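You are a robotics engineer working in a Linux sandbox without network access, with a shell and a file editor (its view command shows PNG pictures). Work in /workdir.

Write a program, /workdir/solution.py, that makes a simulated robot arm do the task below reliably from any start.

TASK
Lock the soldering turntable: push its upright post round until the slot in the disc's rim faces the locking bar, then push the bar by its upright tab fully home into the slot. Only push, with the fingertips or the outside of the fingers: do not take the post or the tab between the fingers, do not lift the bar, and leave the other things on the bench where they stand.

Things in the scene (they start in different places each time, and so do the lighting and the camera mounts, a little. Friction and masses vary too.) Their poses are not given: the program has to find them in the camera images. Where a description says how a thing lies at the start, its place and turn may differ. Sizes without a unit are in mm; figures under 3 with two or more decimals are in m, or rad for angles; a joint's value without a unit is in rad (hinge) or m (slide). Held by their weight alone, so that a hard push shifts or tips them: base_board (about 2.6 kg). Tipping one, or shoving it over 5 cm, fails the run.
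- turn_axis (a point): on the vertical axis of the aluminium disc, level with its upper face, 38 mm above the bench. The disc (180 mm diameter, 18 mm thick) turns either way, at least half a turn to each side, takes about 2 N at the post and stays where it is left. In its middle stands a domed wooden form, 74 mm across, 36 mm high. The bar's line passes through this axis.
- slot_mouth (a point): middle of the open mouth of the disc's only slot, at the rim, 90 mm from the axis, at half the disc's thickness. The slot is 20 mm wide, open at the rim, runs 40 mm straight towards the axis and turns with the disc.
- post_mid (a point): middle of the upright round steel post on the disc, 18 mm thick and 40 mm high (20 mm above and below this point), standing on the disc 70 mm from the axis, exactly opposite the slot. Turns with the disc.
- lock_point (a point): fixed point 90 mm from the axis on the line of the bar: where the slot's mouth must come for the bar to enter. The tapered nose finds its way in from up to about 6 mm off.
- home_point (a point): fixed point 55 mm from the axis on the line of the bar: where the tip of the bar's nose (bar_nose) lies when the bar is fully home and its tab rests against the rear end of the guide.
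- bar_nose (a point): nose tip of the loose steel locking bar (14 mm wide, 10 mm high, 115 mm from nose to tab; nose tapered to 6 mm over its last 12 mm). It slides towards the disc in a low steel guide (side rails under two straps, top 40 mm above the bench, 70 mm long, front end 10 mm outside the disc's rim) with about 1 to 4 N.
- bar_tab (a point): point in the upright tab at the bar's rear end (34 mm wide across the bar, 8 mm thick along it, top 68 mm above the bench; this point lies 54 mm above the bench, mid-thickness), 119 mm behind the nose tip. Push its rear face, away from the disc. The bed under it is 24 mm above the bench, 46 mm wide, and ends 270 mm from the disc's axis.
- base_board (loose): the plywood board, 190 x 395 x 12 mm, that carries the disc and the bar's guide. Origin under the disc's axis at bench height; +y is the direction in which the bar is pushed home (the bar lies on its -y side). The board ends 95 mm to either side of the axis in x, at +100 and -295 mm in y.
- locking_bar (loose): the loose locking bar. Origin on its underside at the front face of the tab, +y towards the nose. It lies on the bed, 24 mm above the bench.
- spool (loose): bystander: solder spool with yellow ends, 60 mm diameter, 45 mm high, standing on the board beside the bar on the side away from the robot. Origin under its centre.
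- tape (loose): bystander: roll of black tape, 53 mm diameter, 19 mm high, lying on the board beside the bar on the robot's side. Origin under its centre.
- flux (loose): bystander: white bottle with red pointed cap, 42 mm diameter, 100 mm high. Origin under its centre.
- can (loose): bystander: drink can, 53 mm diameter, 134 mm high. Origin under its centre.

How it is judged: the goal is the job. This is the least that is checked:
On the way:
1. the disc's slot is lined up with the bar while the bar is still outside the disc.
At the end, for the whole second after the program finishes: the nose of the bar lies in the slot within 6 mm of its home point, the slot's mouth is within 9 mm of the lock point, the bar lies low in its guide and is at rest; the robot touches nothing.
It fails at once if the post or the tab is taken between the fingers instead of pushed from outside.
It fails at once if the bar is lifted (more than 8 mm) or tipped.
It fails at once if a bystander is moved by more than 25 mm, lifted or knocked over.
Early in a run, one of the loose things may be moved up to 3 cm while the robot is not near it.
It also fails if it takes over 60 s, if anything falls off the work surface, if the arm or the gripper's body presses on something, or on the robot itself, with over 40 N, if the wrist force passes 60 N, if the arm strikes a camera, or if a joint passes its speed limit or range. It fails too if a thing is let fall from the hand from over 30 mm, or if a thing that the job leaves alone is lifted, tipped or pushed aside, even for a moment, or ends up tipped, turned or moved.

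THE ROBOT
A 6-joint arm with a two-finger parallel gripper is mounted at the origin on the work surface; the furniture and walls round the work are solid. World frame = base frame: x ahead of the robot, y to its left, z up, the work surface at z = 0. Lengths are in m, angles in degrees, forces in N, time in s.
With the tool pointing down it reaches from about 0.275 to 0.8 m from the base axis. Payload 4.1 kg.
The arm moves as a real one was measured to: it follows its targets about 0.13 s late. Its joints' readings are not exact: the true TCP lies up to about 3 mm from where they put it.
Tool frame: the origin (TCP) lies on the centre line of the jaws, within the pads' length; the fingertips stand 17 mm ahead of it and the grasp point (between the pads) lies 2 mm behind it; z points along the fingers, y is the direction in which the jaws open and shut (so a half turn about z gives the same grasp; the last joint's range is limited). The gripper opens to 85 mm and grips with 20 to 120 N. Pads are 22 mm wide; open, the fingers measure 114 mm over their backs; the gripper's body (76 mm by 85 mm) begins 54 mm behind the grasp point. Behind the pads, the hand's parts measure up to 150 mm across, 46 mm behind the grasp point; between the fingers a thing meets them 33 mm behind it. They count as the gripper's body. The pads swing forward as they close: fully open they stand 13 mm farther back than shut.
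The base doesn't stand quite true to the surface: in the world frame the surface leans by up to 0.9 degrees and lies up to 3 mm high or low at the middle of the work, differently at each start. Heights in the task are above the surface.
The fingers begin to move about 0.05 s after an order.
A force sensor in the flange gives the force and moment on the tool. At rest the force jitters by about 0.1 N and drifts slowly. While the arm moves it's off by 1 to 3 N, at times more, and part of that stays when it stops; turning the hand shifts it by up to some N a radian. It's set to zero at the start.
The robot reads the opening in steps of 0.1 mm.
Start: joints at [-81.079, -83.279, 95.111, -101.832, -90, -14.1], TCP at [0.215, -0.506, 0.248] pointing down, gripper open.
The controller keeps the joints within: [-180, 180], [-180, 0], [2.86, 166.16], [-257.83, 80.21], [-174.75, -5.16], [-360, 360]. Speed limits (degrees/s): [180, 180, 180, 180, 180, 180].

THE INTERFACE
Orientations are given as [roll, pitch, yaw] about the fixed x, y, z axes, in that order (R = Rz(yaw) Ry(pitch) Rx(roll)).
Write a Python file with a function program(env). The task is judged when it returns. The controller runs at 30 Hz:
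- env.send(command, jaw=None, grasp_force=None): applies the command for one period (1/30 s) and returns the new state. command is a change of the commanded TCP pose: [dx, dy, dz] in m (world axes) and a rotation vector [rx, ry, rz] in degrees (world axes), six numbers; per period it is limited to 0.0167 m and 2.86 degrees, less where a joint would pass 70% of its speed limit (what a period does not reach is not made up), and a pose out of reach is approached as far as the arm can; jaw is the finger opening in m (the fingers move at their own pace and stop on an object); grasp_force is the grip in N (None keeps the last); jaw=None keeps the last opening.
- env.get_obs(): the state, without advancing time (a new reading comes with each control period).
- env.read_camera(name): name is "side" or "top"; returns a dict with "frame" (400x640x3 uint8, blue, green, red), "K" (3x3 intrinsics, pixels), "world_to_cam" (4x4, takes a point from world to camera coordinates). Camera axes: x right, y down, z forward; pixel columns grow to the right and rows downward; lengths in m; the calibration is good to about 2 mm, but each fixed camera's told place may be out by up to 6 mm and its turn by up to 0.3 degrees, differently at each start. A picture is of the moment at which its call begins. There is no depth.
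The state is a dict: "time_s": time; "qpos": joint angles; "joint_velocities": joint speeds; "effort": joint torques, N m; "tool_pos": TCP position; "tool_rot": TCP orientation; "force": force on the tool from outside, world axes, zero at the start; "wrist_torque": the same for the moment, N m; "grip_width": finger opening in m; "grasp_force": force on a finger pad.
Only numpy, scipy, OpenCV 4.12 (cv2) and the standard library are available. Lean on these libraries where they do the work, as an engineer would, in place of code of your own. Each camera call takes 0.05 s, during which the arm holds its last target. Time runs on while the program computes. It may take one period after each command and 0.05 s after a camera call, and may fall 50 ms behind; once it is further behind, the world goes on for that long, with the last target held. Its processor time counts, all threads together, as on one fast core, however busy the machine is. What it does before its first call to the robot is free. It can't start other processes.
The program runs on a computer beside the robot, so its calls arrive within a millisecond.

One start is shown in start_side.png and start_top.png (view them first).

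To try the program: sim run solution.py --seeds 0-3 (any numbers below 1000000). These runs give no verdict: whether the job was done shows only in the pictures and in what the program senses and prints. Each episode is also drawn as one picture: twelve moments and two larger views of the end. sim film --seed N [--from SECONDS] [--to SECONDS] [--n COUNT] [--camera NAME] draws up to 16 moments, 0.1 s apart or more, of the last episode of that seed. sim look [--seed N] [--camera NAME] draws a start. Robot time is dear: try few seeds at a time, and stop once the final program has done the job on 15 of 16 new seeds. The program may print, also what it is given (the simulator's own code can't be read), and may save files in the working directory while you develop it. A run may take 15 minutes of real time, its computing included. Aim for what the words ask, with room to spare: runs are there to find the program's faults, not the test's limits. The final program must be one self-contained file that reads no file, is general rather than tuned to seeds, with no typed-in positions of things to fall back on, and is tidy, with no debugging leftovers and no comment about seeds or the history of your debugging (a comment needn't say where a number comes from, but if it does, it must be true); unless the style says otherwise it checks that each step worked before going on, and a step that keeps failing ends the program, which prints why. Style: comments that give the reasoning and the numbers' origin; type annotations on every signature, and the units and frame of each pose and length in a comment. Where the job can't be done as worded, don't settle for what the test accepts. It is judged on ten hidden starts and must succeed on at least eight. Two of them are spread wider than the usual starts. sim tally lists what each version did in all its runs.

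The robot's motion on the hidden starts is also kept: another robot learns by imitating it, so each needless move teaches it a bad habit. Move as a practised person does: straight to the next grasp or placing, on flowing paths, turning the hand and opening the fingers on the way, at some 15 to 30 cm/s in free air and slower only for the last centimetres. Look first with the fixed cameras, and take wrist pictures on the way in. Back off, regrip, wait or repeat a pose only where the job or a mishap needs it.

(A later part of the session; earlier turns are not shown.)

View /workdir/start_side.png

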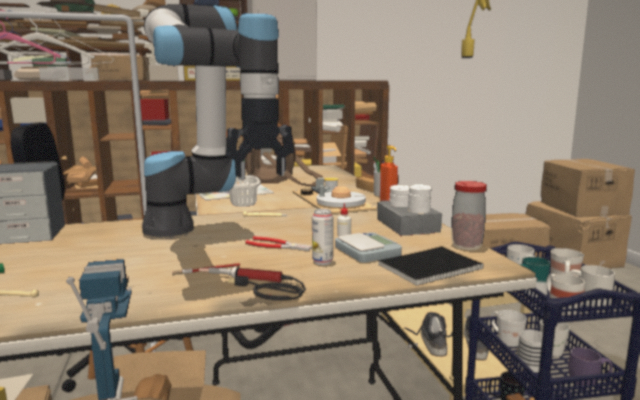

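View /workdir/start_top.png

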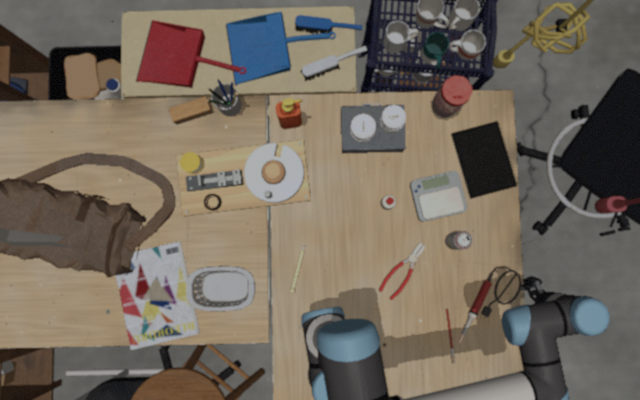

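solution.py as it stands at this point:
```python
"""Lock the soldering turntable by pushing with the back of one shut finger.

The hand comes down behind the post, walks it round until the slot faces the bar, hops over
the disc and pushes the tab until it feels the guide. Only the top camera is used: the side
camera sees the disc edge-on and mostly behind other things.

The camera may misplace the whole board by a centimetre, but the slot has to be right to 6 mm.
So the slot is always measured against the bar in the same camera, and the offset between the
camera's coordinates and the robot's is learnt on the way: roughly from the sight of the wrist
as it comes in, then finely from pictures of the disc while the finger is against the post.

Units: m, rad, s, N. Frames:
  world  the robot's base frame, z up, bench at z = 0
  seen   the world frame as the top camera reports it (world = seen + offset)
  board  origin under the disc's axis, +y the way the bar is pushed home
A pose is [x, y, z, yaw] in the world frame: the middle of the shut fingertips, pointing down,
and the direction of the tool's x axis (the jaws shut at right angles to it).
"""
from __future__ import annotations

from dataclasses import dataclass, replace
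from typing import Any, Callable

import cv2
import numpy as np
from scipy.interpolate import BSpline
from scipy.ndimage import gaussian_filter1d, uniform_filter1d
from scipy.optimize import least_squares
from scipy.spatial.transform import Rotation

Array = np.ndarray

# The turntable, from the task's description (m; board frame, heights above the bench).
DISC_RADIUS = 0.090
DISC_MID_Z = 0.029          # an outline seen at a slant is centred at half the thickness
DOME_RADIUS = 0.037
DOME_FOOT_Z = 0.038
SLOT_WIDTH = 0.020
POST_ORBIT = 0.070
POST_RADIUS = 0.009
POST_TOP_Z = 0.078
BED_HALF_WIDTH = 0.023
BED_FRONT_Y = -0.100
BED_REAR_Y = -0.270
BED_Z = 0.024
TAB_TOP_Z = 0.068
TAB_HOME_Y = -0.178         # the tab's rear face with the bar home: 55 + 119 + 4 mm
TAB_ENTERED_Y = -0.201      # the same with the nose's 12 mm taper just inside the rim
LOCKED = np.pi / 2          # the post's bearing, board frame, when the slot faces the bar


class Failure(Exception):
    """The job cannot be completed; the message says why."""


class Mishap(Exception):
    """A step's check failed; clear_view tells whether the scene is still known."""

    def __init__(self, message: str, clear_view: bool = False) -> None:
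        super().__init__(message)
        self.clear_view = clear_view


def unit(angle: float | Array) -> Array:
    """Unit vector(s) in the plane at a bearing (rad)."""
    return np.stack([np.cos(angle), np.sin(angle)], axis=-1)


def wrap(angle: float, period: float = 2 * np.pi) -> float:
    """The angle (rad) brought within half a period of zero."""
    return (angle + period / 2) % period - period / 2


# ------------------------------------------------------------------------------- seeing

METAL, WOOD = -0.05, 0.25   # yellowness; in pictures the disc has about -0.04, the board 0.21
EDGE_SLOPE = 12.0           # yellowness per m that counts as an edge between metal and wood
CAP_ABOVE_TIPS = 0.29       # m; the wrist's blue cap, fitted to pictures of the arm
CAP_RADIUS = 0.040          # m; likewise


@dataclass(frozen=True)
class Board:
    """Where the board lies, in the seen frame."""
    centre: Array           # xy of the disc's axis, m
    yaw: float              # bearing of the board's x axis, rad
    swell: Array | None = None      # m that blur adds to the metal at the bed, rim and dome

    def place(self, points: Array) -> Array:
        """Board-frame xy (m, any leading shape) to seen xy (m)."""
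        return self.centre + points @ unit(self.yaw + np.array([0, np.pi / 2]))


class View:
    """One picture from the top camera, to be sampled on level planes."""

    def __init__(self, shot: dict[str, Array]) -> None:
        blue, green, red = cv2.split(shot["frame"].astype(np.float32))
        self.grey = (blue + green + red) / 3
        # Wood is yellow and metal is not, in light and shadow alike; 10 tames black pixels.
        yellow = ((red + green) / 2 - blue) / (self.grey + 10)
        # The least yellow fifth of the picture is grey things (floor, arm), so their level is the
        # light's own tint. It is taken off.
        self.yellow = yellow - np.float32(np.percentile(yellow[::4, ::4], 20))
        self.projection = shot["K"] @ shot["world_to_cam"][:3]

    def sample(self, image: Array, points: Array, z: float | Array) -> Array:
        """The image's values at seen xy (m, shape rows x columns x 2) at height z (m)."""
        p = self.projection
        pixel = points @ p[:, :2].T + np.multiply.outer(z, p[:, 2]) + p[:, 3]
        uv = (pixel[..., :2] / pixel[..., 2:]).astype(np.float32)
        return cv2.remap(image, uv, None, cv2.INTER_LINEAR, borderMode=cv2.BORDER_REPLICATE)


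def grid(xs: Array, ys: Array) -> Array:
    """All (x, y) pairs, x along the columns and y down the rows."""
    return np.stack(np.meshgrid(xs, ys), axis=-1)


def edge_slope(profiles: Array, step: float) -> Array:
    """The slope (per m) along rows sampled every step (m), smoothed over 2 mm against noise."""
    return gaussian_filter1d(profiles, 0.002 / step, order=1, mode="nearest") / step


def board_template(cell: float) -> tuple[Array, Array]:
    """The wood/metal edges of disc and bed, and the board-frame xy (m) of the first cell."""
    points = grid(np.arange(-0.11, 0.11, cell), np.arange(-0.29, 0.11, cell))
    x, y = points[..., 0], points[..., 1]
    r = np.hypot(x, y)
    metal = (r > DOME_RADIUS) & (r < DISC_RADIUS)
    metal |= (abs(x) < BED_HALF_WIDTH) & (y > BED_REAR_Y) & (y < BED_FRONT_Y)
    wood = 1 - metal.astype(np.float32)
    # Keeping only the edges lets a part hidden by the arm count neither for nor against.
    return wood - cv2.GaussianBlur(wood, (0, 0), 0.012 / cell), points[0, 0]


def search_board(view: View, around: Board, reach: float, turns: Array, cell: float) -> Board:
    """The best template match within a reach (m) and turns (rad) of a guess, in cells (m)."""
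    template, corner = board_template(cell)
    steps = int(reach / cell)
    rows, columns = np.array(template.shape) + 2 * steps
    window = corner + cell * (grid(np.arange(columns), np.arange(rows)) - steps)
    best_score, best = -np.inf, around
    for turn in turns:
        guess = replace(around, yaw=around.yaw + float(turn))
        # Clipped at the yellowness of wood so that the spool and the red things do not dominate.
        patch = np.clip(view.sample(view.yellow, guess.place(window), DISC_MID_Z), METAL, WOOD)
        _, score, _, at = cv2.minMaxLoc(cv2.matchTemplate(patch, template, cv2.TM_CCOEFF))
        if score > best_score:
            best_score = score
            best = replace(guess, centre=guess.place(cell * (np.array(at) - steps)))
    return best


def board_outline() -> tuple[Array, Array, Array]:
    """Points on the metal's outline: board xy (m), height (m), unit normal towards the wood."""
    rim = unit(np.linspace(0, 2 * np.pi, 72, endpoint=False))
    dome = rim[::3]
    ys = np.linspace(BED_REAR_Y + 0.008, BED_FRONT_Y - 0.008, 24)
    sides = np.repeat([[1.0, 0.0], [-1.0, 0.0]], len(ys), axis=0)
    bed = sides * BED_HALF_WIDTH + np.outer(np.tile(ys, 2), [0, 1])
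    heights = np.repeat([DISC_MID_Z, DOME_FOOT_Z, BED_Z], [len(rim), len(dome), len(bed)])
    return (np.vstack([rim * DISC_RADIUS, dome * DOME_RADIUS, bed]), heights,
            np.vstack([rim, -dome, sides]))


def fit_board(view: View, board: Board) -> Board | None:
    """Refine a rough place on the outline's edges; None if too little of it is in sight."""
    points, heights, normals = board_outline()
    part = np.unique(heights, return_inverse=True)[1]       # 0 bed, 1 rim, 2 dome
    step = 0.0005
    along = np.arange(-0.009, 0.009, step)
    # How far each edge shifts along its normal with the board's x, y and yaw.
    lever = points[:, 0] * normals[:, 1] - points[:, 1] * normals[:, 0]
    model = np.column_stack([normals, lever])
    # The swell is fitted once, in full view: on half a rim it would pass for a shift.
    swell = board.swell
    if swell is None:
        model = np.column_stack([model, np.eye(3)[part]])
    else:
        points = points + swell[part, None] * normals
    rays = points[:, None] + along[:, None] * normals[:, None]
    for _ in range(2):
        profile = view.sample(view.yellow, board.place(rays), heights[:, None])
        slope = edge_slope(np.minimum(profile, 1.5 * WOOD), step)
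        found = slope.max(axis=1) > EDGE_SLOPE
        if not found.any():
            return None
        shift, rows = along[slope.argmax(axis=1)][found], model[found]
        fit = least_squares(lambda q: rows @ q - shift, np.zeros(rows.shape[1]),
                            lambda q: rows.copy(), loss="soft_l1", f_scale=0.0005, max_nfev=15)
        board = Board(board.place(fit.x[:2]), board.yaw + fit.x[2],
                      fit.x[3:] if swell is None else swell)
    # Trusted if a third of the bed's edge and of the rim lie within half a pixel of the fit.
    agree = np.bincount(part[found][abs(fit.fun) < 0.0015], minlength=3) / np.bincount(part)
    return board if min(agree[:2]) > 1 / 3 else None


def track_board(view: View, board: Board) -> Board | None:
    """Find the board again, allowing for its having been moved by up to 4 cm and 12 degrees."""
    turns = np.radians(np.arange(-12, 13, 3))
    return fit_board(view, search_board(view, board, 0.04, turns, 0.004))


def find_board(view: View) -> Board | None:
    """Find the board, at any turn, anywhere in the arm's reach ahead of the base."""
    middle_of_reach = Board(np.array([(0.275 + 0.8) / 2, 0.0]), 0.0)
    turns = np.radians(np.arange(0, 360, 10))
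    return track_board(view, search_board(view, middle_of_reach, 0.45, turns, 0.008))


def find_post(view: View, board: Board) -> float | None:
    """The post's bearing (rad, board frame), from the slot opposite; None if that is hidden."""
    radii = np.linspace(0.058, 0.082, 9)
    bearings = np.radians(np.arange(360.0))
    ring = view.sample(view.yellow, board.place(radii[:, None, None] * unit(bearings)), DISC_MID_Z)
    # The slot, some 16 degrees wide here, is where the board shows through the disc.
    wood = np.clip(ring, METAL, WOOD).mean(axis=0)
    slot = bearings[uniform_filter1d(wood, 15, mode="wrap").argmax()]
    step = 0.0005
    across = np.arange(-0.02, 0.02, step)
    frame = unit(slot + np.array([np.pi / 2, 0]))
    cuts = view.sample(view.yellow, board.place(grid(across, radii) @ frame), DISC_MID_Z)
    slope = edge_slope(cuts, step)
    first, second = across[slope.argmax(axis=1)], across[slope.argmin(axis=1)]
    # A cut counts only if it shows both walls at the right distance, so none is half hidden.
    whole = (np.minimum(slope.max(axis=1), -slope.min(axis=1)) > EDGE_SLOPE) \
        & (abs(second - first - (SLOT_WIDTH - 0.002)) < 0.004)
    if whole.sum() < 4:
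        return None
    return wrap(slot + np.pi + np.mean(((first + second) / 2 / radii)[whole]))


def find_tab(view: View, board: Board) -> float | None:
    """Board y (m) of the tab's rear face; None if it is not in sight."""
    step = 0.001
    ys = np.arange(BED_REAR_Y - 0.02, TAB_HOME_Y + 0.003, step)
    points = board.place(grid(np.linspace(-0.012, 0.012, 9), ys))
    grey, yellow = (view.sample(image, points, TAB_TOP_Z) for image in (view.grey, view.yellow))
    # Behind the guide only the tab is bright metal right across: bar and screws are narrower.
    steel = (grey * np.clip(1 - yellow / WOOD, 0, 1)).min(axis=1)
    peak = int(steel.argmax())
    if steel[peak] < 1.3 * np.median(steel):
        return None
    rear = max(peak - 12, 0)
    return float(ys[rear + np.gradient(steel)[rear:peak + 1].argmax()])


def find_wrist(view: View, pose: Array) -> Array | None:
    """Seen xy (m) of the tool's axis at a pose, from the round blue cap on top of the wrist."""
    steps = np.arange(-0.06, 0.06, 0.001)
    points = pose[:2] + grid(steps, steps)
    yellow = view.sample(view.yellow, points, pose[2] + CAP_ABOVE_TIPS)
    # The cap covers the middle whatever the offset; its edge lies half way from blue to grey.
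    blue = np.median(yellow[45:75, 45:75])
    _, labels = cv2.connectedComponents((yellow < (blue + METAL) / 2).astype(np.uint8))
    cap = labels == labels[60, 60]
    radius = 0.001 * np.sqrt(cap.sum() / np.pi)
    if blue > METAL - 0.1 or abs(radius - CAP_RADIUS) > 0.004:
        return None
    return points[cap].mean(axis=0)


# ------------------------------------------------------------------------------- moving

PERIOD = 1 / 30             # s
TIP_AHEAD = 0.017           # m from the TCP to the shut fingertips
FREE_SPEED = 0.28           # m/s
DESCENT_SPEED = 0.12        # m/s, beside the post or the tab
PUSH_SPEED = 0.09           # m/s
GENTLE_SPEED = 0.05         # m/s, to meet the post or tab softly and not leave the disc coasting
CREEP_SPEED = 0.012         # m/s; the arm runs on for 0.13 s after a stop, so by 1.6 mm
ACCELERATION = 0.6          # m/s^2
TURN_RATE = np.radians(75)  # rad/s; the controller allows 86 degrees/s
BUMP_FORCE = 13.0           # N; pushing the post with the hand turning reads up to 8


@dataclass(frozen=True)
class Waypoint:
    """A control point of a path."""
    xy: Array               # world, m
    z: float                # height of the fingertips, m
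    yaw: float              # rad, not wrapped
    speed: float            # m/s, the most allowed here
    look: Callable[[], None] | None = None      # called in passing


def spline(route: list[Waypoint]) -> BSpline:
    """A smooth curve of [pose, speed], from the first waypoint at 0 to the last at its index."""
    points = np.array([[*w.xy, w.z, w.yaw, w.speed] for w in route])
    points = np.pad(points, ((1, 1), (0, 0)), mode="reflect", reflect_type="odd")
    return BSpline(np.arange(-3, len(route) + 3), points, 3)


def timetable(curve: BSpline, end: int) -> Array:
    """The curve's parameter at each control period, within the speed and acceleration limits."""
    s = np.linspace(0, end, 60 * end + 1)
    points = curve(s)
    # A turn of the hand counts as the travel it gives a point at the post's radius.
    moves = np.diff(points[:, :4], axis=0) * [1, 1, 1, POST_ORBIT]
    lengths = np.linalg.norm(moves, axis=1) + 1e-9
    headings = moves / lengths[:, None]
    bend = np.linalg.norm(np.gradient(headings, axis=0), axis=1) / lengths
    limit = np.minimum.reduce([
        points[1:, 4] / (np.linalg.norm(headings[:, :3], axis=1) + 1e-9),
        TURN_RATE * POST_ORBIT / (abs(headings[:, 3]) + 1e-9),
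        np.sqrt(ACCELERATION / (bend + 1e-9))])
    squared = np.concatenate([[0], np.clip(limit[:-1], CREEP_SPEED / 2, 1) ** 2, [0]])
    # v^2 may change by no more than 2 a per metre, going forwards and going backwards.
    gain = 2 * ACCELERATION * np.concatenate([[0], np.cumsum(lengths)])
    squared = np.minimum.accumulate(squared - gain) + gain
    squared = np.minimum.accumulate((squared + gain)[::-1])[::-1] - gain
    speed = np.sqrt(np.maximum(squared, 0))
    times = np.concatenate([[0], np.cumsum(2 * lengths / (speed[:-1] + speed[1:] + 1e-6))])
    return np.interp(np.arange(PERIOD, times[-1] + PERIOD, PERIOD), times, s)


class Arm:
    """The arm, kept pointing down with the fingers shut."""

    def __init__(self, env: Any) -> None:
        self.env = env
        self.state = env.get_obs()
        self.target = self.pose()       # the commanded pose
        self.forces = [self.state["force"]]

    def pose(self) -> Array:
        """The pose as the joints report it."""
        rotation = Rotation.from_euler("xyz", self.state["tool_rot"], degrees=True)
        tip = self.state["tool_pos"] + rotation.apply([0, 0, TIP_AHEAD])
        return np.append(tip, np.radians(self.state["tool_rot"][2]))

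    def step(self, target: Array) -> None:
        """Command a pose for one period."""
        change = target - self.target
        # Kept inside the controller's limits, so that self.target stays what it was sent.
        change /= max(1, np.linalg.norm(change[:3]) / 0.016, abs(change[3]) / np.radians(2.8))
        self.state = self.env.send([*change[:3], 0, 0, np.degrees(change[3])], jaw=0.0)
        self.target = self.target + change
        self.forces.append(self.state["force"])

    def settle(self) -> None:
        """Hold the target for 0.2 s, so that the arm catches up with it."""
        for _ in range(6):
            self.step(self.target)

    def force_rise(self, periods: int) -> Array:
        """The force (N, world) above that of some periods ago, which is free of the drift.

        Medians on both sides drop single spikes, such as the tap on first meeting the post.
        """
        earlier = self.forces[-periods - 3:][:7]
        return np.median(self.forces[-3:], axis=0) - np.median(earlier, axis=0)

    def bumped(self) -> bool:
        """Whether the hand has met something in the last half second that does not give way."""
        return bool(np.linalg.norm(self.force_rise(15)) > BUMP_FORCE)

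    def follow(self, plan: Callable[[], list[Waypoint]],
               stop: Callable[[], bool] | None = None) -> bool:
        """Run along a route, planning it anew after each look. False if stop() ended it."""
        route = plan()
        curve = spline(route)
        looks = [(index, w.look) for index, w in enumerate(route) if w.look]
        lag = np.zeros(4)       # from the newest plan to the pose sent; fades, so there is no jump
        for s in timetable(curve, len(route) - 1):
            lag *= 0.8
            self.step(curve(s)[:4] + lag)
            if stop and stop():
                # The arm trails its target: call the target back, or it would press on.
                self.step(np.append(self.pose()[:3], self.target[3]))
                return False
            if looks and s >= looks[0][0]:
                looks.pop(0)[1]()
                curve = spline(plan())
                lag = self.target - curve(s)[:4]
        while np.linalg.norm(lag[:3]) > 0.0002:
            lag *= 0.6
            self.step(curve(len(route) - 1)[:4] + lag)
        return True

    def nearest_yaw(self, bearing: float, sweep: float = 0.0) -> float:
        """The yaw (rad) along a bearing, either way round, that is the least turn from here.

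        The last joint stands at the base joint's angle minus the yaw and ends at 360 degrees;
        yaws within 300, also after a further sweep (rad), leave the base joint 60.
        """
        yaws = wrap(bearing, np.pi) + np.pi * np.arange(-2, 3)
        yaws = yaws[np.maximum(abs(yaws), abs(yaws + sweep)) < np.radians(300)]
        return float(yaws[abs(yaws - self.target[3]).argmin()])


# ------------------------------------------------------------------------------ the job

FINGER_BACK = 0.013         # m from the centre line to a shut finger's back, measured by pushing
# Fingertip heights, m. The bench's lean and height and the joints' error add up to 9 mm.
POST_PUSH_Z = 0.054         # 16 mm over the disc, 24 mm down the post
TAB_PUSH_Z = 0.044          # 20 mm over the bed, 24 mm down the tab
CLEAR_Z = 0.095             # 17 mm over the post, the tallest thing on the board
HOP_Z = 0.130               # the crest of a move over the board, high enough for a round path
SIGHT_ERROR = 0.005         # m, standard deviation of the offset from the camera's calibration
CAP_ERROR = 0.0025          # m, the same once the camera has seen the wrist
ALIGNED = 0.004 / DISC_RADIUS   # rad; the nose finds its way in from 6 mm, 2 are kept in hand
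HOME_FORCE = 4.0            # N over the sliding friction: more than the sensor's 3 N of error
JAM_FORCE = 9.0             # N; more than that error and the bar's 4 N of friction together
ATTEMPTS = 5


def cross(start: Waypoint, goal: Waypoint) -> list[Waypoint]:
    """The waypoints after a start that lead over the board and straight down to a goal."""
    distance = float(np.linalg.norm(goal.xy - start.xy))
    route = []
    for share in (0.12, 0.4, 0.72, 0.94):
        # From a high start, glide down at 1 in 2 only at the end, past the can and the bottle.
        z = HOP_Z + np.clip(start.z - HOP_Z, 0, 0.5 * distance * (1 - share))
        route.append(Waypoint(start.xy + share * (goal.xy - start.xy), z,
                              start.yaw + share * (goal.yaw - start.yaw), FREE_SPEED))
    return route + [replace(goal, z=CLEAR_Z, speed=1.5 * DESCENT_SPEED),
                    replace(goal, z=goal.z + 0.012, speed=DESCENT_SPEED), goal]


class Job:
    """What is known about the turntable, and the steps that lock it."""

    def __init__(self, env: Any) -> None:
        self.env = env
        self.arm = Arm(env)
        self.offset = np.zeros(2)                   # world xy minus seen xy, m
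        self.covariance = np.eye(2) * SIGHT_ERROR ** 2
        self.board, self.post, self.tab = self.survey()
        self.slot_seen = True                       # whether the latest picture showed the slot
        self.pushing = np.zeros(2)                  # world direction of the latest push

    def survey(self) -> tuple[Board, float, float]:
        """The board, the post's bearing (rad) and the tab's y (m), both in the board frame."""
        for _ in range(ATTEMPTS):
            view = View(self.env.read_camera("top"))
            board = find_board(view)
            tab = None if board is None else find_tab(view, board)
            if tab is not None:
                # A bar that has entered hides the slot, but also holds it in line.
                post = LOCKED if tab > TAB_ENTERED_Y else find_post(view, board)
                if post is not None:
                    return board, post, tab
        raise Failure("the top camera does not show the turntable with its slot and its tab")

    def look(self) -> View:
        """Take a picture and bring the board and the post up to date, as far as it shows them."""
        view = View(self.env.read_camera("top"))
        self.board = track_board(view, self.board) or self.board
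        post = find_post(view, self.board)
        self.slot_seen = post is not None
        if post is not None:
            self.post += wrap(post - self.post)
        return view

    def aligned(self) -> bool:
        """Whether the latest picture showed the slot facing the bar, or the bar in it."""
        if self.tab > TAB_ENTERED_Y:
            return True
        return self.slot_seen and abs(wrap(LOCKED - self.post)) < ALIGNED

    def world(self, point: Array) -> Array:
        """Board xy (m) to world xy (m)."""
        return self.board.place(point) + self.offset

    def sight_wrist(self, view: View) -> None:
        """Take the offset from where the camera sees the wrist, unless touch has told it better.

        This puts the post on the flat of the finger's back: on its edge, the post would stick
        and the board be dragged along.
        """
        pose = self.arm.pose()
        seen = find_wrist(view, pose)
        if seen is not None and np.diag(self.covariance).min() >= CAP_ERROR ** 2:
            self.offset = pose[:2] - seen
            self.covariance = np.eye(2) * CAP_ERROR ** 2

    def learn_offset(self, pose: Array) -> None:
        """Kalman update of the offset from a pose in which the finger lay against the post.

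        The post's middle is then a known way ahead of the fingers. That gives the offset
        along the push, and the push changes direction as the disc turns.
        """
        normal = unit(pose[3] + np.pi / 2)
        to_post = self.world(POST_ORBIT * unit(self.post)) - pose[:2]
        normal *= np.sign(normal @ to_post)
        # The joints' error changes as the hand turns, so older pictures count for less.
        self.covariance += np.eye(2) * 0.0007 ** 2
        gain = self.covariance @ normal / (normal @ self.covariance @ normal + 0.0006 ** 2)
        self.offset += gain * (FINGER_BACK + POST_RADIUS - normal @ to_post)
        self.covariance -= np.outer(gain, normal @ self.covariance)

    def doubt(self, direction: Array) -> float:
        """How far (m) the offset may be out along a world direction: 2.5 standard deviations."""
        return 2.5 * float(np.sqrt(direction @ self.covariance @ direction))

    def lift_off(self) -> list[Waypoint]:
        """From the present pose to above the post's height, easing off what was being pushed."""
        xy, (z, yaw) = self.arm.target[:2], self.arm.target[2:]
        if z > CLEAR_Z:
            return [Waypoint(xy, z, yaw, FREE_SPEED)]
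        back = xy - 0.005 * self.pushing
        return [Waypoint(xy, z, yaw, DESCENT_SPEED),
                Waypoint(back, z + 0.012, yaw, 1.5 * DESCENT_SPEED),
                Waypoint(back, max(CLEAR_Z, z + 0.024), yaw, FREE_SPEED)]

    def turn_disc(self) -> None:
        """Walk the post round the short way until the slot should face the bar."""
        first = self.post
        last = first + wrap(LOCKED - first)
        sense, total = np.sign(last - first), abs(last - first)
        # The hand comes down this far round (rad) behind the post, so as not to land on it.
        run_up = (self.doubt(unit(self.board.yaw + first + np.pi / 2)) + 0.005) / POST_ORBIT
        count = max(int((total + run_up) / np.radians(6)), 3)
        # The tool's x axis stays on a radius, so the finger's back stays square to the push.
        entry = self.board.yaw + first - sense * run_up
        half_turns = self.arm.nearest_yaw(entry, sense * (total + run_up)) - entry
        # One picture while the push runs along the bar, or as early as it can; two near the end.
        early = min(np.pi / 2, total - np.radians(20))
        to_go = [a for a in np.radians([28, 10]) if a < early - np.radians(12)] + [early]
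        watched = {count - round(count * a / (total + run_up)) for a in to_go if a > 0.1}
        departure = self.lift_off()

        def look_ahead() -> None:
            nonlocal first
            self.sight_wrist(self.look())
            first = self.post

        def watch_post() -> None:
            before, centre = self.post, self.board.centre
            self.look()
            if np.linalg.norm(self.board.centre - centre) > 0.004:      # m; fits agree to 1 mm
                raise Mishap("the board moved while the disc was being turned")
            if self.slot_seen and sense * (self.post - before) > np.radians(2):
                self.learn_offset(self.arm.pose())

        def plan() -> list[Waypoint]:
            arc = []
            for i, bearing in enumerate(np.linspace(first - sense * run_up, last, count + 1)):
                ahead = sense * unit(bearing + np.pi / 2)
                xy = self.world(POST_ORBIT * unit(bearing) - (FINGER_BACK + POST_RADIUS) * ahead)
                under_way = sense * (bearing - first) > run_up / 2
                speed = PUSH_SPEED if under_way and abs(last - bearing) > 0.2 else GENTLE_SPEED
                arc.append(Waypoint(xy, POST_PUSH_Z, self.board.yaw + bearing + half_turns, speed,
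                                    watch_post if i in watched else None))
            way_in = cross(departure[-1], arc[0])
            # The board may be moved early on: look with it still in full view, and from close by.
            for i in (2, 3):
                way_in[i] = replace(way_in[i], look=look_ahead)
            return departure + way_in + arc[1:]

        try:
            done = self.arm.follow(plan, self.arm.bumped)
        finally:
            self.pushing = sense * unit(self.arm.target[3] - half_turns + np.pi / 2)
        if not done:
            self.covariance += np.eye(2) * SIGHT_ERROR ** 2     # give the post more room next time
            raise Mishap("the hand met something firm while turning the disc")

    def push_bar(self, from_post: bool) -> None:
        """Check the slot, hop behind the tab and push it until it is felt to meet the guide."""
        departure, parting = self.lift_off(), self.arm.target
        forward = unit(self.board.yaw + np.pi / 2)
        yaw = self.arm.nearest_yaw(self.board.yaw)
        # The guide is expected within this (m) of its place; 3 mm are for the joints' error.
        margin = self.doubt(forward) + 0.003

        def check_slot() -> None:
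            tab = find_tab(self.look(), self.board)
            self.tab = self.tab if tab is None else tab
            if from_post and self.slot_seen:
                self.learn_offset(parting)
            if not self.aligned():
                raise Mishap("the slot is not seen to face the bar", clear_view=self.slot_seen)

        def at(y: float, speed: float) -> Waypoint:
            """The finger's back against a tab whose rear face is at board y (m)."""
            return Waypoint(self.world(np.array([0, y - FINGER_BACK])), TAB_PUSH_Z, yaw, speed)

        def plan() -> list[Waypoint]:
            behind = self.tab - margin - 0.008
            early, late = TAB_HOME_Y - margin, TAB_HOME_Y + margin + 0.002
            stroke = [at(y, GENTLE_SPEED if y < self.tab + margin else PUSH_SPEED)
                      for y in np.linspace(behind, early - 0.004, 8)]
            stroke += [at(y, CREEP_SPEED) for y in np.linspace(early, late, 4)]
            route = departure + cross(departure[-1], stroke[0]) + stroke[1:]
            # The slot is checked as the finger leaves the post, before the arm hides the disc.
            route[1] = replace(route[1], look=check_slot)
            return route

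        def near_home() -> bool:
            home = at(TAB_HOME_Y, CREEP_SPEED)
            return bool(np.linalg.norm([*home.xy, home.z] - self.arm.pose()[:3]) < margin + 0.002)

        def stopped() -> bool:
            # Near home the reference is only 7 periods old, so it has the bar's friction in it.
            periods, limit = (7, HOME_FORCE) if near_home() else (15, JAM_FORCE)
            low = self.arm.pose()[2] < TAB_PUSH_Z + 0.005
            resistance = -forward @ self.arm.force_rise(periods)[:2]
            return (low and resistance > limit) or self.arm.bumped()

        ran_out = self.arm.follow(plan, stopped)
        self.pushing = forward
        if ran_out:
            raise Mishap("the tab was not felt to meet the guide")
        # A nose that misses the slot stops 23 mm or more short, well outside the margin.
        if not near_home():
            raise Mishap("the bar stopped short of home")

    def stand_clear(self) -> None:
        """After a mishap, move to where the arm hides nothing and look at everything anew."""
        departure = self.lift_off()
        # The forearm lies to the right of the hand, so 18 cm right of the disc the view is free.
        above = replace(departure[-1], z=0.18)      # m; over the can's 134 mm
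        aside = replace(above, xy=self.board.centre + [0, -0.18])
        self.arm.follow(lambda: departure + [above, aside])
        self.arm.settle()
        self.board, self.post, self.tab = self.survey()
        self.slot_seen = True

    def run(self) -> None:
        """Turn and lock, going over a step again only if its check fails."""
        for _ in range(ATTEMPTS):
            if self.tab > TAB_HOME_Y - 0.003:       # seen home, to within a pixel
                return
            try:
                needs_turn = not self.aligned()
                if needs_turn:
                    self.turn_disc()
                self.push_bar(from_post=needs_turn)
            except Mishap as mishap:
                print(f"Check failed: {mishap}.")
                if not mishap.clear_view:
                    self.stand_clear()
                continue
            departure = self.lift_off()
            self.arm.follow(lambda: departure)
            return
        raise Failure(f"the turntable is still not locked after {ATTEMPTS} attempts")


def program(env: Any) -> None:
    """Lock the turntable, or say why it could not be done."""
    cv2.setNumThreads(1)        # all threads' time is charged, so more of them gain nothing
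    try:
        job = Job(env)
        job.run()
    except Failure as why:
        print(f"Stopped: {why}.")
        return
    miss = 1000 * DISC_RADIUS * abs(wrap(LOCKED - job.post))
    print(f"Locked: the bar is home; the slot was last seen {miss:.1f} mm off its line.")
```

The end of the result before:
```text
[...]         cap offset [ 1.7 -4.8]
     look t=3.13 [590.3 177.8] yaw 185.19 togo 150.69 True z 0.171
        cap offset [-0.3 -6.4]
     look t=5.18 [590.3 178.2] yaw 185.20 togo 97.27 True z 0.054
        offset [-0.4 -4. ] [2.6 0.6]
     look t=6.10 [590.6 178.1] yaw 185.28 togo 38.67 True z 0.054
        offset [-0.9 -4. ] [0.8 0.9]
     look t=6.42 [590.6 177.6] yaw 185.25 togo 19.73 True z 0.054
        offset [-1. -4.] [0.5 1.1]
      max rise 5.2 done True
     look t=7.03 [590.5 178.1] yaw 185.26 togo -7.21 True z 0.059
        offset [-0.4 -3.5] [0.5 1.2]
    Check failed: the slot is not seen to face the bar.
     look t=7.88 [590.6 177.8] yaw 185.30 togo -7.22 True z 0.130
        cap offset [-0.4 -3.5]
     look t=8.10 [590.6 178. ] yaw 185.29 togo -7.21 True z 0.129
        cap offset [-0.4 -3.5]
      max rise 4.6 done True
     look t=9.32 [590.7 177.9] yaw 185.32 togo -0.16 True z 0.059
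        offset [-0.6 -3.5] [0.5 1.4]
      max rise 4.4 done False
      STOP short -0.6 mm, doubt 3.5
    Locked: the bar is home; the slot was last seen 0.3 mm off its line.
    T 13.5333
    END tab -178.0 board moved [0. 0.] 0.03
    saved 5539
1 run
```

```bash
cd /workdir; sed -i 's/^CAP_RADIUS = 0.040 /CAP_RADIUS = 0.039 /; s/blue > METAL - 0.1 or/blue > METAL - 0.05 or/' solution.py; cat -n solution.py; awk 'length>100' solution.py
```

```text
     1	"""Lock the soldering turntable by pushing with the back of one shut finger.
     2	
     3	The hand comes down behind the post, walks it round until the slot faces the bar, hops over
     4	the disc and pushes the tab until it feels the guide. Only the top camera is used: the side
     5	camera sees the disc edge-on and mostly behind other things.
     6	
     7	The camera may misplace the whole board by a centimetre, but the slot has to be right to 6 mm.
     8	So the slot is always measured against the bar in the same camera, and the offset between the
     9	camera's coordinates and the robot's is learnt on the way: roughly from the sight of the wrist
    10	as it comes in, then finely from pictures of the disc while the finger is against the post.
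    11	
    12	Units: m, rad, s, N. Frames:
    13	  world  the robot's base frame, z up, bench at z = 0
    14	  seen   the world frame as the top camera reports it (world = seen + offset)
    15	  board  origin under the disc's axis, +y the way the bar is pushed home
    16	A pose is [x, y, z, yaw] in the world frame: the middle of the shut fingertips, pointing down,
    17	and the direction of the tool's x axis (the jaws shut at right angles to it).
    18	"""
    19	from __future__ import annotations
    20	
    21	from dataclasses import dataclass, replace
    22	from typing import Any, Callable
    23	
    24	import cv2
    25	import numpy as np
    26	from scipy.interpolate import BSpline
    27	from scipy.ndimage import gaussian_filter1d, uniform_filter1d
    28	from scipy.optimize import least_squares
    29	from scipy.spatial.transform import Rotation
    30	
    31	Array = np.ndarray
    32	
    33	# The turntable, from the task's description (m; board frame, heights above the bench).
    34	DISC_RADIUS = 0.090
    35	DISC_MID_Z = 0.029          # an outline seen at a slant is centred at half the thickness
    36	DOME_RADIUS = 0.037
    37	DOME_FOOT_Z = 0.038
    38	SLOT_WIDTH = 0.020
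    39	POST_ORBIT = 0.070
    40	POST_RADIUS = 0.009
    41	POST_TOP_Z = 0.078
    42	BED_HALF_WIDTH = 0.023
    43	BED_FRONT_Y = -0.100
    44	BED_REAR_Y = -0.270
    45	BED_Z = 0.024
    46	TAB_TOP_Z = 0.068
    47	TAB_HOME_Y = -0.178         # the tab's rear face with the bar home: 55 + 119 + 4 mm
    48	TAB_ENTERED_Y = -0.201      # the same with the nose's 12 mm taper just inside the rim
    49	LOCKED = np.pi / 2          # the post's bearing, board frame, when the slot faces the bar
    50	
    51	
    52	class Failure(Exception):
    53	    """The job cannot be completed; the message says why."""
    54	
    55	
    56	class Mishap(Exception):
    57	    """A step's check failed; clear_view tells whether the scene is still known."""
    58	
    59	    def __init__(self, message: str, clear_view: bool = False) -> None:
    60	        super().__init__(message)
    61	        self.clear_view = clear_view
    62	
    63	
    64	def unit(angle: float | Array) -> Array:
    65	    """Unit vector(s) in the plane at a bearing (rad)."""
    66	    return np.stack([np.cos(angle), np.sin(angle)], axis=-1)
    67	
    68	
    69	def wrap(angle: float, period: float = 2 * np.pi) -> float:
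    70	    """The angle (rad) brought within half a period of zero."""
    71	    return (angle + period / 2) % period - period / 2
    72	
    73	
    74	# ------------------------------------------------------------------------------- seeing
    75	
    76	METAL, WOOD = -0.05, 0.25   # yellowness; in pictures the disc has about -0.04, the board 0.21
    77	EDGE_SLOPE = 12.0           # yellowness per m that counts as an edge between metal and wood
    78	CAP_ABOVE_TIPS = 0.29       # m; the wrist's blue cap, fitted to pictures of the arm
    79	CAP_RADIUS = 0.039          # m; likewise
    80	
    81	
    82	@dataclass(frozen=True)
    83	class Board:
    84	    """Where the board lies, in the seen frame."""
    85	    centre: Array           # xy of the disc's axis, m
    86	    yaw: float              # bearing of the board's x axis, rad
    87	    swell: Array | None = None      # m that blur adds to the metal at the bed, rim and dome
    88	
    89	    def place(self, points: Array) -> Array:
    90	        """Board-frame xy (m, any leading shape) to seen xy (m)."""
    91	        return self.centre + points @ unit(self.yaw + np.array([0, np.pi / 2]))
    92	
    93	
    94	class View:
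    95	    """One picture from the top camera, to be sampled on level planes."""
    96	
    97	    def __init__(self, shot: dict[str, Array]) -> None:
    98	        blue, green, red = cv2.split(shot["frame"].astype(np.float32))
    99	        self.grey = (blue + green + red) / 3
   100	        # Wood is yellow and metal is not, in light and shadow alike; 10 tames black pixels.
   101	        yellow = ((red + green) / 2 - blue) / (self.grey + 10)
   102	        # The least yellow fifth of the picture is grey things (floor, arm), so their level is the
   103	        # light's own tint. It is taken off.
   104	        self.yellow = yellow - np.float32(np.percentile(yellow[::4, ::4], 20))
   105	        self.projection = shot["K"] @ shot["world_to_cam"][:3]
   106	
   107	    def sample(self, image: Array, points: Array, z: float | Array) -> Array:
   108	        """The image's values at seen xy (m, shape rows x columns x 2) at height z (m)."""
   109	        p = self.projection
   110	        pixel = points @ p[:, :2].T + np.multiply.outer(z, p[:, 2]) + p[:, 3]
   111	        uv = (pixel[..., :2] / pixel[..., 2:]).astype(np.float32)
   112	        return cv2.remap(image, uv, None, cv2.INTER_LINEAR, borderMode=cv2.BORDER_REPLICATE)
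   113	
   114	
   115	def grid(xs: Array, ys: Array) -> Array:
   116	    """All (x, y) pairs, x along the columns and y down the rows."""
   117	    return np.stack(np.meshgrid(xs, ys), axis=-1)
   118	
   119	
   120	def edge_slope(profiles: Array, step: float) -> Array:
   121	    """The slope (per m) along rows sampled every step (m), smoothed over 2 mm against noise."""
   122	    return gaussian_filter1d(profiles, 0.002 / step, order=1, mode="nearest") / step
   123	
   124	
   125	def board_template(cell: float) -> tuple[Array, Array]:
   126	    """The wood/metal edges of disc and bed, and the board-frame xy (m) of the first cell."""
   127	    points = grid(np.arange(-0.11, 0.11, cell), np.arange(-0.29, 0.11, cell))
   128	    x, y = points[..., 0], points[..., 1]
   129	    r = np.hypot(x, y)
   130	    metal = (r > DOME_RADIUS) & (r < DISC_RADIUS)
   131	    metal |= (abs(x) < BED_HALF_WIDTH) & (y > BED_REAR_Y) & (y < BED_FRONT_Y)
   132	    wood = 1 - metal.astype(np.float32)
   133	    # Keeping only the edges lets a part hidden by the arm count neither for nor against.
   134	    return wood - cv2.GaussianBlur(wood, (0, 0), 0.012 / cell), points[0, 0]
   135	
   136	
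   137	def search_board(view: View, around: Board, reach: float, turns: Array, cell: float) -> Board:
   138	    """The best template match within a reach (m) and turns (rad) of a guess, in cells (m)."""
   139	    template, corner = board_template(cell)
   140	    steps = int(reach / cell)
   141	    rows, columns = np.array(template.shape) + 2 * steps
   142	    window = corner + cell * (grid(np.arange(columns), np.arange(rows)) - steps)
   143	    best_score, best = -np.inf, around
   144	    for turn in turns:
   145	        guess = replace(around, yaw=around.yaw + float(turn))
   146	        # Clipped at the yellowness of wood so that the spool and the red things do not dominate.
   147	        patch = np.clip(view.sample(view.yellow, guess.place(window), DISC_MID_Z), METAL, WOOD)
   148	        _, score, _, at = cv2.minMaxLoc(cv2.matchTemplate(patch, template, cv2.TM_CCOEFF))
   149	        if score > best_score:
   150	            best_score = score
   151	            best = replace(guess, centre=guess.place(cell * (np.array(at) - steps)))
   152	    return best
   153	
   154	
   155	def board_outline() -> tuple[Array, Array, Array]:
   156	    """Points on the metal's outline: board xy (m), height (m), unit normal towards the wood."""
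   157	    rim = unit(np.linspace(0, 2 * np.pi, 72, endpoint=False))
   158	    dome = rim[::3]
   159	    ys = np.linspace(BED_REAR_Y + 0.008, BED_FRONT_Y - 0.008, 24)
   160	    sides = np.repeat([[1.0, 0.0], [-1.0, 0.0]], len(ys), axis=0)
   161	    bed = sides * BED_HALF_WIDTH + np.outer(np.tile(ys, 2), [0, 1])
   162	    heights = np.repeat([DISC_MID_Z, DOME_FOOT_Z, BED_Z], [len(rim), len(dome), len(bed)])
   163	    return (np.vstack([rim * DISC_RADIUS, dome * DOME_RADIUS, bed]), heights,
   164	            np.vstack([rim, -dome, sides]))
   165	
   166	
   167	def fit_board(view: View, board: Board) -> Board | None:
   168	    """Refine a rough place on the outline's edges; None if too little of it is in sight."""
   169	    points, heights, normals = board_outline()
   170	    part = np.unique(heights, return_inverse=True)[1]       # 0 bed, 1 rim, 2 dome
   171	    step = 0.0005
   172	    along = np.arange(-0.009, 0.009, step)
   173	    # How far each edge shifts along its normal with the board's x, y and yaw.
   174	    lever = points[:, 0] * normals[:, 1] - points[:, 1] * normals[:, 0]
   175	    model = np.column_stack([normals, lever])
   176	    # The swell is fitted once, in full view: on half a rim it would pass for a shift.
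   177	    swell = board.swell
   178	    if swell is None:
   179	        model = np.column_stack([model, np.eye(3)[part]])
   180	    else:
   181	        points = points + swell[part, None] * normals
   182	    rays = points[:, None] + along[:, None] * normals[:, None]
   183	    for _ in range(2):
   184	        profile = view.sample(view.yellow, board.place(rays), heights[:, None])
   185	        slope = edge_slope(np.minimum(profile, 1.5 * WOOD), step)
   186	        found = slope.max(axis=1) > EDGE_SLOPE
   187	        if not found.any():
   188	            return None
   189	        shift, rows = along[slope.argmax(axis=1)][found], model[found]
   190	        fit = least_squares(lambda q: rows @ q - shift, np.zeros(rows.shape[1]),
   191	                            lambda q: rows.copy(), loss="soft_l1", f_scale=0.0005, max_nfev=15)
   192	        board = Board(board.place(fit.x[:2]), board.yaw + fit.x[2],
   193	                      fit.x[3:] if swell is None else swell)
   194	    # Trusted if a third of the bed's edge and of the rim lie within half a pixel of the fit.
   195	    agree = np.bincount(part[found][abs(fit.fun) < 0.0015], minlength=3) / np.bincount(part)
   196	    return board if min(agree[:2]) > 1 / 3 else None
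   197	
   198	
   199	def track_board(view: View, board: Board) -> Board | None:
   200	    """Find the board again, allowing for its having been moved by up to 4 cm and 12 degrees."""
   201	    turns = np.radians(np.arange(-12, 13, 3))
   202	    return fit_board(view, search_board(view, board, 0.04, turns, 0.004))
   203	
   204	
   205	def find_board(view: View) -> Board | None:
   206	    """Find the board, at any turn, anywhere in the arm's reach ahead of the base."""
   207	    middle_of_reach = Board(np.array([(0.275 + 0.8) / 2, 0.0]), 0.0)
   208	    turns = np.radians(np.arange(0, 360, 10))
   209	    return track_board(view, search_board(view, middle_of_reach, 0.45, turns, 0.008))
   210	
   211	
   212	def find_post(view: View, board: Board) -> float | None:
   213	    """The post's bearing (rad, board frame), from the slot opposite; None if that is hidden."""
   214	    radii = np.linspace(0.058, 0.082, 9)
   215	    bearings = np.radians(np.arange(360.0))
   216	    ring = view.sample(view.yellow, board.place(radii[:, None, None] * unit(bearings)), DISC_MID_Z)
   217	    # The slot, some 16 degrees wide here, is where the board shows through the disc.
   218	    wood = np.clip(ring, METAL, WOOD).mean(axis=0)
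   219	    slot = bearings[uniform_filter1d(wood, 15, mode="wrap").argmax()]
   220	    step = 0.0005
   221	    across = np.arange(-0.02, 0.02, step)
   222	    frame = unit(slot + np.array([np.pi / 2, 0]))
   223	    cuts = view.sample(view.yellow, board.place(grid(across, radii) @ frame), DISC_MID_Z)
   224	    slope = edge_slope(cuts, step)
   225	    first, second = across[slope.argmax(axis=1)], across[slope.argmin(axis=1)]
   226	    # A cut counts only if it shows both walls at the right distance, so none is half hidden.
   227	    whole = (np.minimum(slope.max(axis=1), -slope.min(axis=1)) > EDGE_SLOPE) \
   228	        & (abs(second - first - (SLOT_WIDTH - 0.002)) < 0.004)
   229	    if whole.sum() < 4:
   230	        return None
   231	    return wrap(slot + np.pi + np.mean(((first + second) / 2 / radii)[whole]))
   232	
   233	
   234	def find_tab(view: View, board: Board) -> float | None:
   235	    """Board y (m) of the tab's rear face; None if it is not in sight."""
   236	    step = 0.001
   237	    ys = np.arange(BED_REAR_Y - 0.02, TAB_HOME_Y + 0.003, step)
   238	    points = board.place(grid(np.linspace(-0.012, 0.012, 9), ys))
   239	    grey, yellow = (view.sample(image, points, TAB_TOP_Z) for image in (view.grey, view.yellow))
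   240	    # Behind the guide only the tab is bright metal right across: bar and screws are narrower.
   241	    steel = (grey * np.clip(1 - yellow / WOOD, 0, 1)).min(axis=1)
   242	    peak = int(steel.argmax())
   243	    if steel[peak] < 1.3 * np.median(steel):
   244	        return None
   245	    rear = max(peak - 12, 0)
   246	    return float(ys[rear + np.gradient(steel)[rear:peak + 1].argmax()])
   247	
   248	
   249	def find_wrist(view: View, pose: Array) -> Array | None:
   250	    """Seen xy (m) of the tool's axis at a pose, from the round blue cap on top of the wrist."""
   251	    steps = np.arange(-0.06, 0.06, 0.001)
   252	    points = pose[:2] + grid(steps, steps)
   253	    yellow = view.sample(view.yellow, points, pose[2] + CAP_ABOVE_TIPS)
   254	    # The cap covers the middle whatever the offset; its edge lies half way from blue to grey.
   255	    blue = np.median(yellow[45:75, 45:75])
   256	    _, labels = cv2.connectedComponents((yellow < (blue + METAL) / 2).astype(np.uint8))
   257	    cap = labels == labels[60, 60]
   258	    radius = 0.001 * np.sqrt(cap.sum() / np.pi)
   259	    if blue > METAL - 0.05 or abs(radius - CAP_RADIUS) > 0.004:
   260	        return None
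   261	    return points[cap].mean(axis=0)
   262	
   263	
   264	# ------------------------------------------------------------------------------- moving
   265	
   266	PERIOD = 1 / 30             # s
   267	TIP_AHEAD = 0.017           # m from the TCP to the shut fingertips
   268	FREE_SPEED = 0.28           # m/s
   269	DESCENT_SPEED = 0.12        # m/s, beside the post or the tab
   270	PUSH_SPEED = 0.09           # m/s
   271	GENTLE_SPEED = 0.05         # m/s, to meet the post or tab softly and not leave the disc coasting
   272	CREEP_SPEED = 0.012         # m/s; the arm runs on for 0.13 s after a stop, so by 1.6 mm
   273	ACCELERATION = 0.6          # m/s^2
< truncated lines 274-397 >
... down the post
   398	TAB_PUSH_Z = 0.044          # 20 mm over the bed, 24 mm down the tab
   399	CLEAR_Z = 0.095             # 17 mm over the post, the tallest thing on the board
   400	HOP_Z = 0.130               # the crest of a move over the board, high enough for a round path
   401	SIGHT_ERROR = 0.005         # m, standard deviation of the offset from the camera's calibration
   402	CAP_ERROR = 0.0025          # m, the same once the camera has seen the wrist
   403	ALIGNED = 0.004 / DISC_RADIUS   # rad; the nose finds its way in from 6 mm, 2 are kept in hand
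   404	HOME_FORCE = 4.0            # N over the sliding friction: more than the sensor's 3 N of error
   405	JAM_FORCE = 9.0             # N; more than that error and the bar's 4 N of friction together
   406	ATTEMPTS = 5
   407	
   408	
   409	def cross(start: Waypoint, goal: Waypoint) -> list[Waypoint]:
   410	    """The waypoints after a start that lead over the board and straight down to a goal."""
   411	    distance = float(np.linalg.norm(goal.xy - start.xy))
   412	    route = []
   413	    for share in (0.12, 0.4, 0.72, 0.94):
   414	        # From a high start, glide down at 1 in 2 only at the end, past the can and the bottle.
   415	        z = HOP_Z + np.clip(start.z - HOP_Z, 0, 0.5 * distance * (1 - share))
   416	        route.append(Waypoint(start.xy + share * (goal.xy - start.xy), z,
   417	                              start.yaw + share * (goal.yaw - start.yaw), FREE_SPEED))
   418	    return route + [replace(goal, z=CLEAR_Z, speed=1.5 * DESCENT_SPEED),
   419	                    replace(goal, z=goal.z + 0.012, speed=DESCENT_SPEED), goal]
   420	
   421	
   422	class Job:
   423	    """What is known about the turntable, and the steps that lock it."""
   424	
   425	    def __init__(self, env: Any) -> None:
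   426	        self.env = env
   427	        self.arm = Arm(env)
   428	        self.offset = np.zeros(2)                   # world xy minus seen xy, m
   429	        self.covariance = np.eye(2) * SIGHT_ERROR ** 2
   430	        self.board, self.post, self.tab = self.survey()
   431	        self.slot_seen = True                       # whether the latest picture showed the slot
   432	        self.pushing = np.zeros(2)                  # world direction of the latest push
   433	
   434	    def survey(self) -> tuple[Board, float, float]:
   435	        """The board, the post's bearing (rad) and the tab's y (m), both in the board frame."""
   436	        for _ in range(ATTEMPTS):
   437	            view = View(self.env.read_camera("top"))
   438	            board = find_board(view)
   439	            tab = None if board is None else find_tab(view, board)
   440	            if tab is not None:
   441	                # A bar that has entered hides the slot, but also holds it in line.
   442	                post = LOCKED if tab > TAB_ENTERED_Y else find_post(view, board)
   443	                if post is not None:
   444	                    return board, post, tab
   445	        raise Failure("the top camera does not show the turntable with its slot and its tab")
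   446	
   447	    def look(self) -> View:
   448	        """Take a picture and bring the board and the post up to date, as far as it shows them."""
   449	        view = View(self.env.read_camera("top"))
   450	        self.board = track_board(view, self.board) or self.board
   451	        post = find_post(view, self.board)
   452	        self.slot_seen = post is not None
   453	        if post is not None:
   454	            self.post += wrap(post - self.post)
   455	        return view
   456	
   457	    def aligned(self) -> bool:
   458	        """Whether the latest picture showed the slot facing the bar, or the bar in it."""
   459	        if self.tab > TAB_ENTERED_Y:
   460	            return True
   461	        return self.slot_seen and abs(wrap(LOCKED - self.post)) < ALIGNED
   462	
   463	    def world(self, point: Array) -> Array:
   464	        """Board xy (m) to world xy (m)."""
   465	        return self.board.place(point) + self.offset
   466	
   467	    def sight_wrist(self, view: View) -> None:
   468	        """Take the offset from where the camera sees the wrist, unless touch has told it better.
   469	
   470	        This puts the post on the flat of the finger's back: on its edge, the post would stick
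   471	        and the board be dragged along.
   472	        """
   473	        pose = self.arm.pose()
   474	        seen = find_wrist(view, pose)
   475	        if seen is not None and np.diag(self.covariance).min() >= CAP_ERROR ** 2:
   476	            self.offset = pose[:2] - seen
   477	            self.covariance = np.eye(2) * CAP_ERROR ** 2
   478	
   479	    def learn_offset(self, pose: Array) -> None:
   480	        """Kalman update of the offset from a pose in which the finger lay against the post.
   481	
   482	        The post's middle is then a known way ahead of the fingers. That gives the offset
   483	        along the push, and the push changes direction as the disc turns.
   484	        """
   485	        normal = unit(pose[3] + np.pi / 2)
   486	        to_post = self.world(POST_ORBIT * unit(self.post)) - pose[:2]
   487	        normal *= np.sign(normal @ to_post)
   488	        # The joints' error changes as the hand turns, so older pictures count for less.
   489	        self.covariance += np.eye(2) * 0.0007 ** 2
   490	        gain = self.covariance @ normal / (normal @ self.covariance @ normal + 0.0006 ** 2)
   491	        self.offset += gain * (FINGER_BACK + POST_RADIUS - normal @ to_post)
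   492	        self.covariance -= np.outer(gain, normal @ self.covariance)
   493	
   494	    def doubt(self, direction: Array) -> float:
   495	        """How far (m) the offset may be out along a world direction: 2.5 standard deviations."""
   496	        return 2.5 * float(np.sqrt(direction @ self.covariance @ direction))
   497	
   498	    def lift_off(self) -> list[Waypoint]:
   499	        """From the present pose to above the post's height, easing off what was being pushed."""
   500	        xy, (z, yaw) = self.arm.target[:2], self.arm.target[2:]
   501	        if z > CLEAR_Z:
   502	            return [Waypoint(xy, z, yaw, FREE_SPEED)]
   503	        back = xy - 0.005 * self.pushing
   504	        return [Waypoint(xy, z, yaw, DESCENT_SPEED),
   505	                Waypoint(back, z + 0.012, yaw, 1.5 * DESCENT_SPEED),
   506	                Waypoint(back, max(CLEAR_Z, z + 0.024), yaw, FREE_SPEED)]
   507	
   508	    def turn_disc(self) -> None:
   509	        """Walk the post round the short way until the slot should face the bar."""
   510	        first = self.post
   511	        last = first + wrap(LOCKED - first)
   512	        sense, total = np.sign(last - first), abs(last - first)
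   513	        # The hand comes down this far round (rad) behind the post, so as not to land on it.
   514	        run_up = (self.doubt(unit(self.board.yaw + first + np.pi / 2)) + 0.005) / POST_ORBIT
   515	        count = max(int((total + run_up) / np.radians(6)), 3)
   516	        # The tool's x axis stays on a radius, so the finger's back stays square to the push.
   517	        entry = self.board.yaw + first - sense * run_up
   518	        half_turns = self.arm.nearest_yaw(entry, sense * (total + run_up)) - entry
   519	        # One picture while the push runs along the bar, or as early as it can; two near the end.
   520	        early = min(np.pi / 2, total - np.radians(20))
   521	        to_go = [a for a in np.radians([28, 10]) if a < early - np.radians(12)] + [early]
   522	        watched = {count - round(count * a / (total + run_up)) for a in to_go if a > 0.1}
   523	        departure = self.lift_off()
   524	
   525	        def look_ahead() -> None:
   526	            nonlocal first
   527	            self.sight_wrist(self.look())
   528	            first = self.post
   529	
   530	        def watch_post() -> None:
   531	            before, centre = self.post, self.board.centre
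   532	            self.look()
   533	            if np.linalg.norm(self.board.centre - centre) > 0.004:      # m; fits agree to 1 mm
   534	                raise Mishap("the board moved while the disc was being turned")
   535	            if self.slot_seen and sense * (self.post - before) > np.radians(2):
   536	                self.learn_offset(self.arm.pose())
   537	
   538	        def plan() -> list[Waypoint]:
   539	            arc = []
   540	            for i, bearing in enumerate(np.linspace(first - sense * run_up, last, count + 1)):
   541	                ahead = sense * unit(bearing + np.pi / 2)
   542	                xy = self.world(POST_ORBIT * unit(bearing) - (FINGER_BACK + POST_RADIUS) * ahead)
   543	                under_way = sense * (bearing - first) > run_up / 2
   544	                speed = PUSH_SPEED if under_way and abs(last - bearing) > 0.2 else GENTLE_SPEED
   545	                arc.append(Waypoint(xy, POST_PUSH_Z, self.board.yaw + bearing + half_turns, speed,
   546	                                    watch_post if i in watched else None))
   547	            way_in = cross(departure[-1], arc[0])
   548	            # The board may be moved early on: look with it still in full view, and from close by.
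   549	            for i in (2, 3):
   550	                way_in[i] = replace(way_in[i], look=look_ahead)
   551	            return departure + way_in + arc[1:]
   552	
   553	        try:
   554	            done = self.arm.follow(plan, self.arm.bumped)
   555	        finally:
   556	            self.pushing = sense * unit(self.arm.target[3] - half_turns + np.pi / 2)
   557	        if not done:
   558	            self.covariance += np.eye(2) * SIGHT_ERROR ** 2     # give the post more room next time
   559	            raise Mishap("the hand met something firm while turning the disc")
   560	
   561	    def push_bar(self, from_post: bool) -> None:
   562	        """Check the slot, hop behind the tab and push it until it is felt to meet the guide."""
   563	        departure, parting = self.lift_off(), self.arm.target
   564	        forward = unit(self.board.yaw + np.pi / 2)
   565	        yaw = self.arm.nearest_yaw(self.board.yaw)
   566	        # The guide is expected within this (m) of its place; 3 mm are for the joints' error.
   567	        margin = self.doubt(forward) + 0.003
   568	
   569	        def check_slot() -> None:
   570	            tab = find_tab(self.look(), self.board)
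   571	            self.tab = self.tab if tab is None else tab
   572	            if from_post and self.slot_seen:
   573	                self.learn_offset(parting)
   574	            if not self.aligned():
   575	                raise Mishap("the slot is not seen to face the bar", clear_view=self.slot_seen)
   576	
   577	        def at(y: float, speed: float) -> Waypoint:
   578	            """The finger's back against a tab whose rear face is at board y (m)."""
   579	            return Waypoint(self.world(np.array([0, y - FINGER_BACK])), TAB_PUSH_Z, yaw, speed)
   580	
   581	        def plan() -> list[Waypoint]:
   582	            behind = self.tab - margin - 0.008
   583	            early, late = TAB_HOME_Y - margin, TAB_HOME_Y + margin + 0.002
   584	            stroke = [at(y, GENTLE_SPEED if y < self.tab + margin else PUSH_SPEED)
   585	                      for y in np.linspace(behind, early - 0.004, 8)]
   586	            stroke += [at(y, CREEP_SPEED) for y in np.linspace(early, late, 4)]
   587	            route = departure + cross(departure[-1], stroke[0]) + stroke[1:]
   588	            # The slot is checked as the finger leaves the post, before the arm hides the disc.
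   589	            route[1] = replace(route[1], look=check_slot)
   590	            return route
   591	
   592	        def near_home() -> bool:
   593	            home = at(TAB_HOME_Y, CREEP_SPEED)
   594	            return bool(np.linalg.norm([*home.xy, home.z] - self.arm.pose()[:3]) < margin + 0.002)
   595	
   596	        def stopped() -> bool:
   597	            # Near home the reference is only 7 periods old, so it has the bar's friction in it.
   598	            periods, limit = (7, HOME_FORCE) if near_home() else (15, JAM_FORCE)
   599	            low = self.arm.pose()[2] < TAB_PUSH_Z + 0.005
   600	            resistance = -forward @ self.arm.force_rise(periods)[:2]
   601	            return (low and resistance > limit) or self.arm.bumped()
   602	
   603	        ran_out = self.arm.follow(plan, stopped)
   604	        self.pushing = forward
   605	        if ran_out:
   606	            raise Mishap("the tab was not felt to meet the guide")
   607	        # A nose that misses the slot stops 23 mm or more short, well outside the margin.
   608	        if not near_home():
   609	            raise Mishap("the bar stopped short of home")
   610	
   611	    def stand_clear(self) -> None:
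   612	        """After a mishap, move to where the arm hides nothing and look at everything anew."""
   613	        departure = self.lift_off()
   614	        # The forearm lies to the right of the hand, so 18 cm right of the disc the view is free.
   615	        above = replace(departure[-1], z=0.18)      # m; over the can's 134 mm
   616	        aside = replace(above, xy=self.board.centre + [0, -0.18])
   617	        self.arm.follow(lambda: departure + [above, aside])
   618	        self.arm.settle()
   619	        self.board, self.post, self.tab = self.survey()
   620	        self.slot_seen = True
   621	
   622	    def run(self) -> None:
   623	        """Turn and lock, going over a step again only if its check fails."""
   624	        for _ in range(ATTEMPTS):
   625	            if self.tab > TAB_HOME_Y - 0.003:       # seen home, to within a pixel
   626	                return
   627	            try:
   628	                needs_turn = not self.aligned()
   629	                if needs_turn:
   630	                    self.turn_disc()
   631	                self.push_bar(from_post=needs_turn)
   632	            except Mishap as mishap:
   633	                print(f"Check failed: {mishap}.")
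   634	                if not mishap.clear_view:
   635	                    self.stand_clear()
   636	                continue
   637	            departure = self.lift_off()
   638	            self.arm.follow(lambda: departure)
   639	            return
   640	        raise Failure(f"the turntable is still not locked after {ATTEMPTS} attempts")
   641	
   642	
   643	def program(env: Any) -> None:
   644	    """Lock the turntable, or say why it could not be done."""
   645	    cv2.setNumThreads(1)        # all threads' time is charged, so more of them gain nothing
   646	    try:
   647	        job = Job(env)
   648	        job.run()
   649	    except Failure as why:
   650	        print(f"Stopped: {why}.")
   651	        return
   652	    miss = 1000 * DISC_RADIUS * abs(wrap(LOCKED - job.post))
   653	    print(f"Locked: the bar is home; the slot was last seen {miss:.1f} mm off its line.")
```

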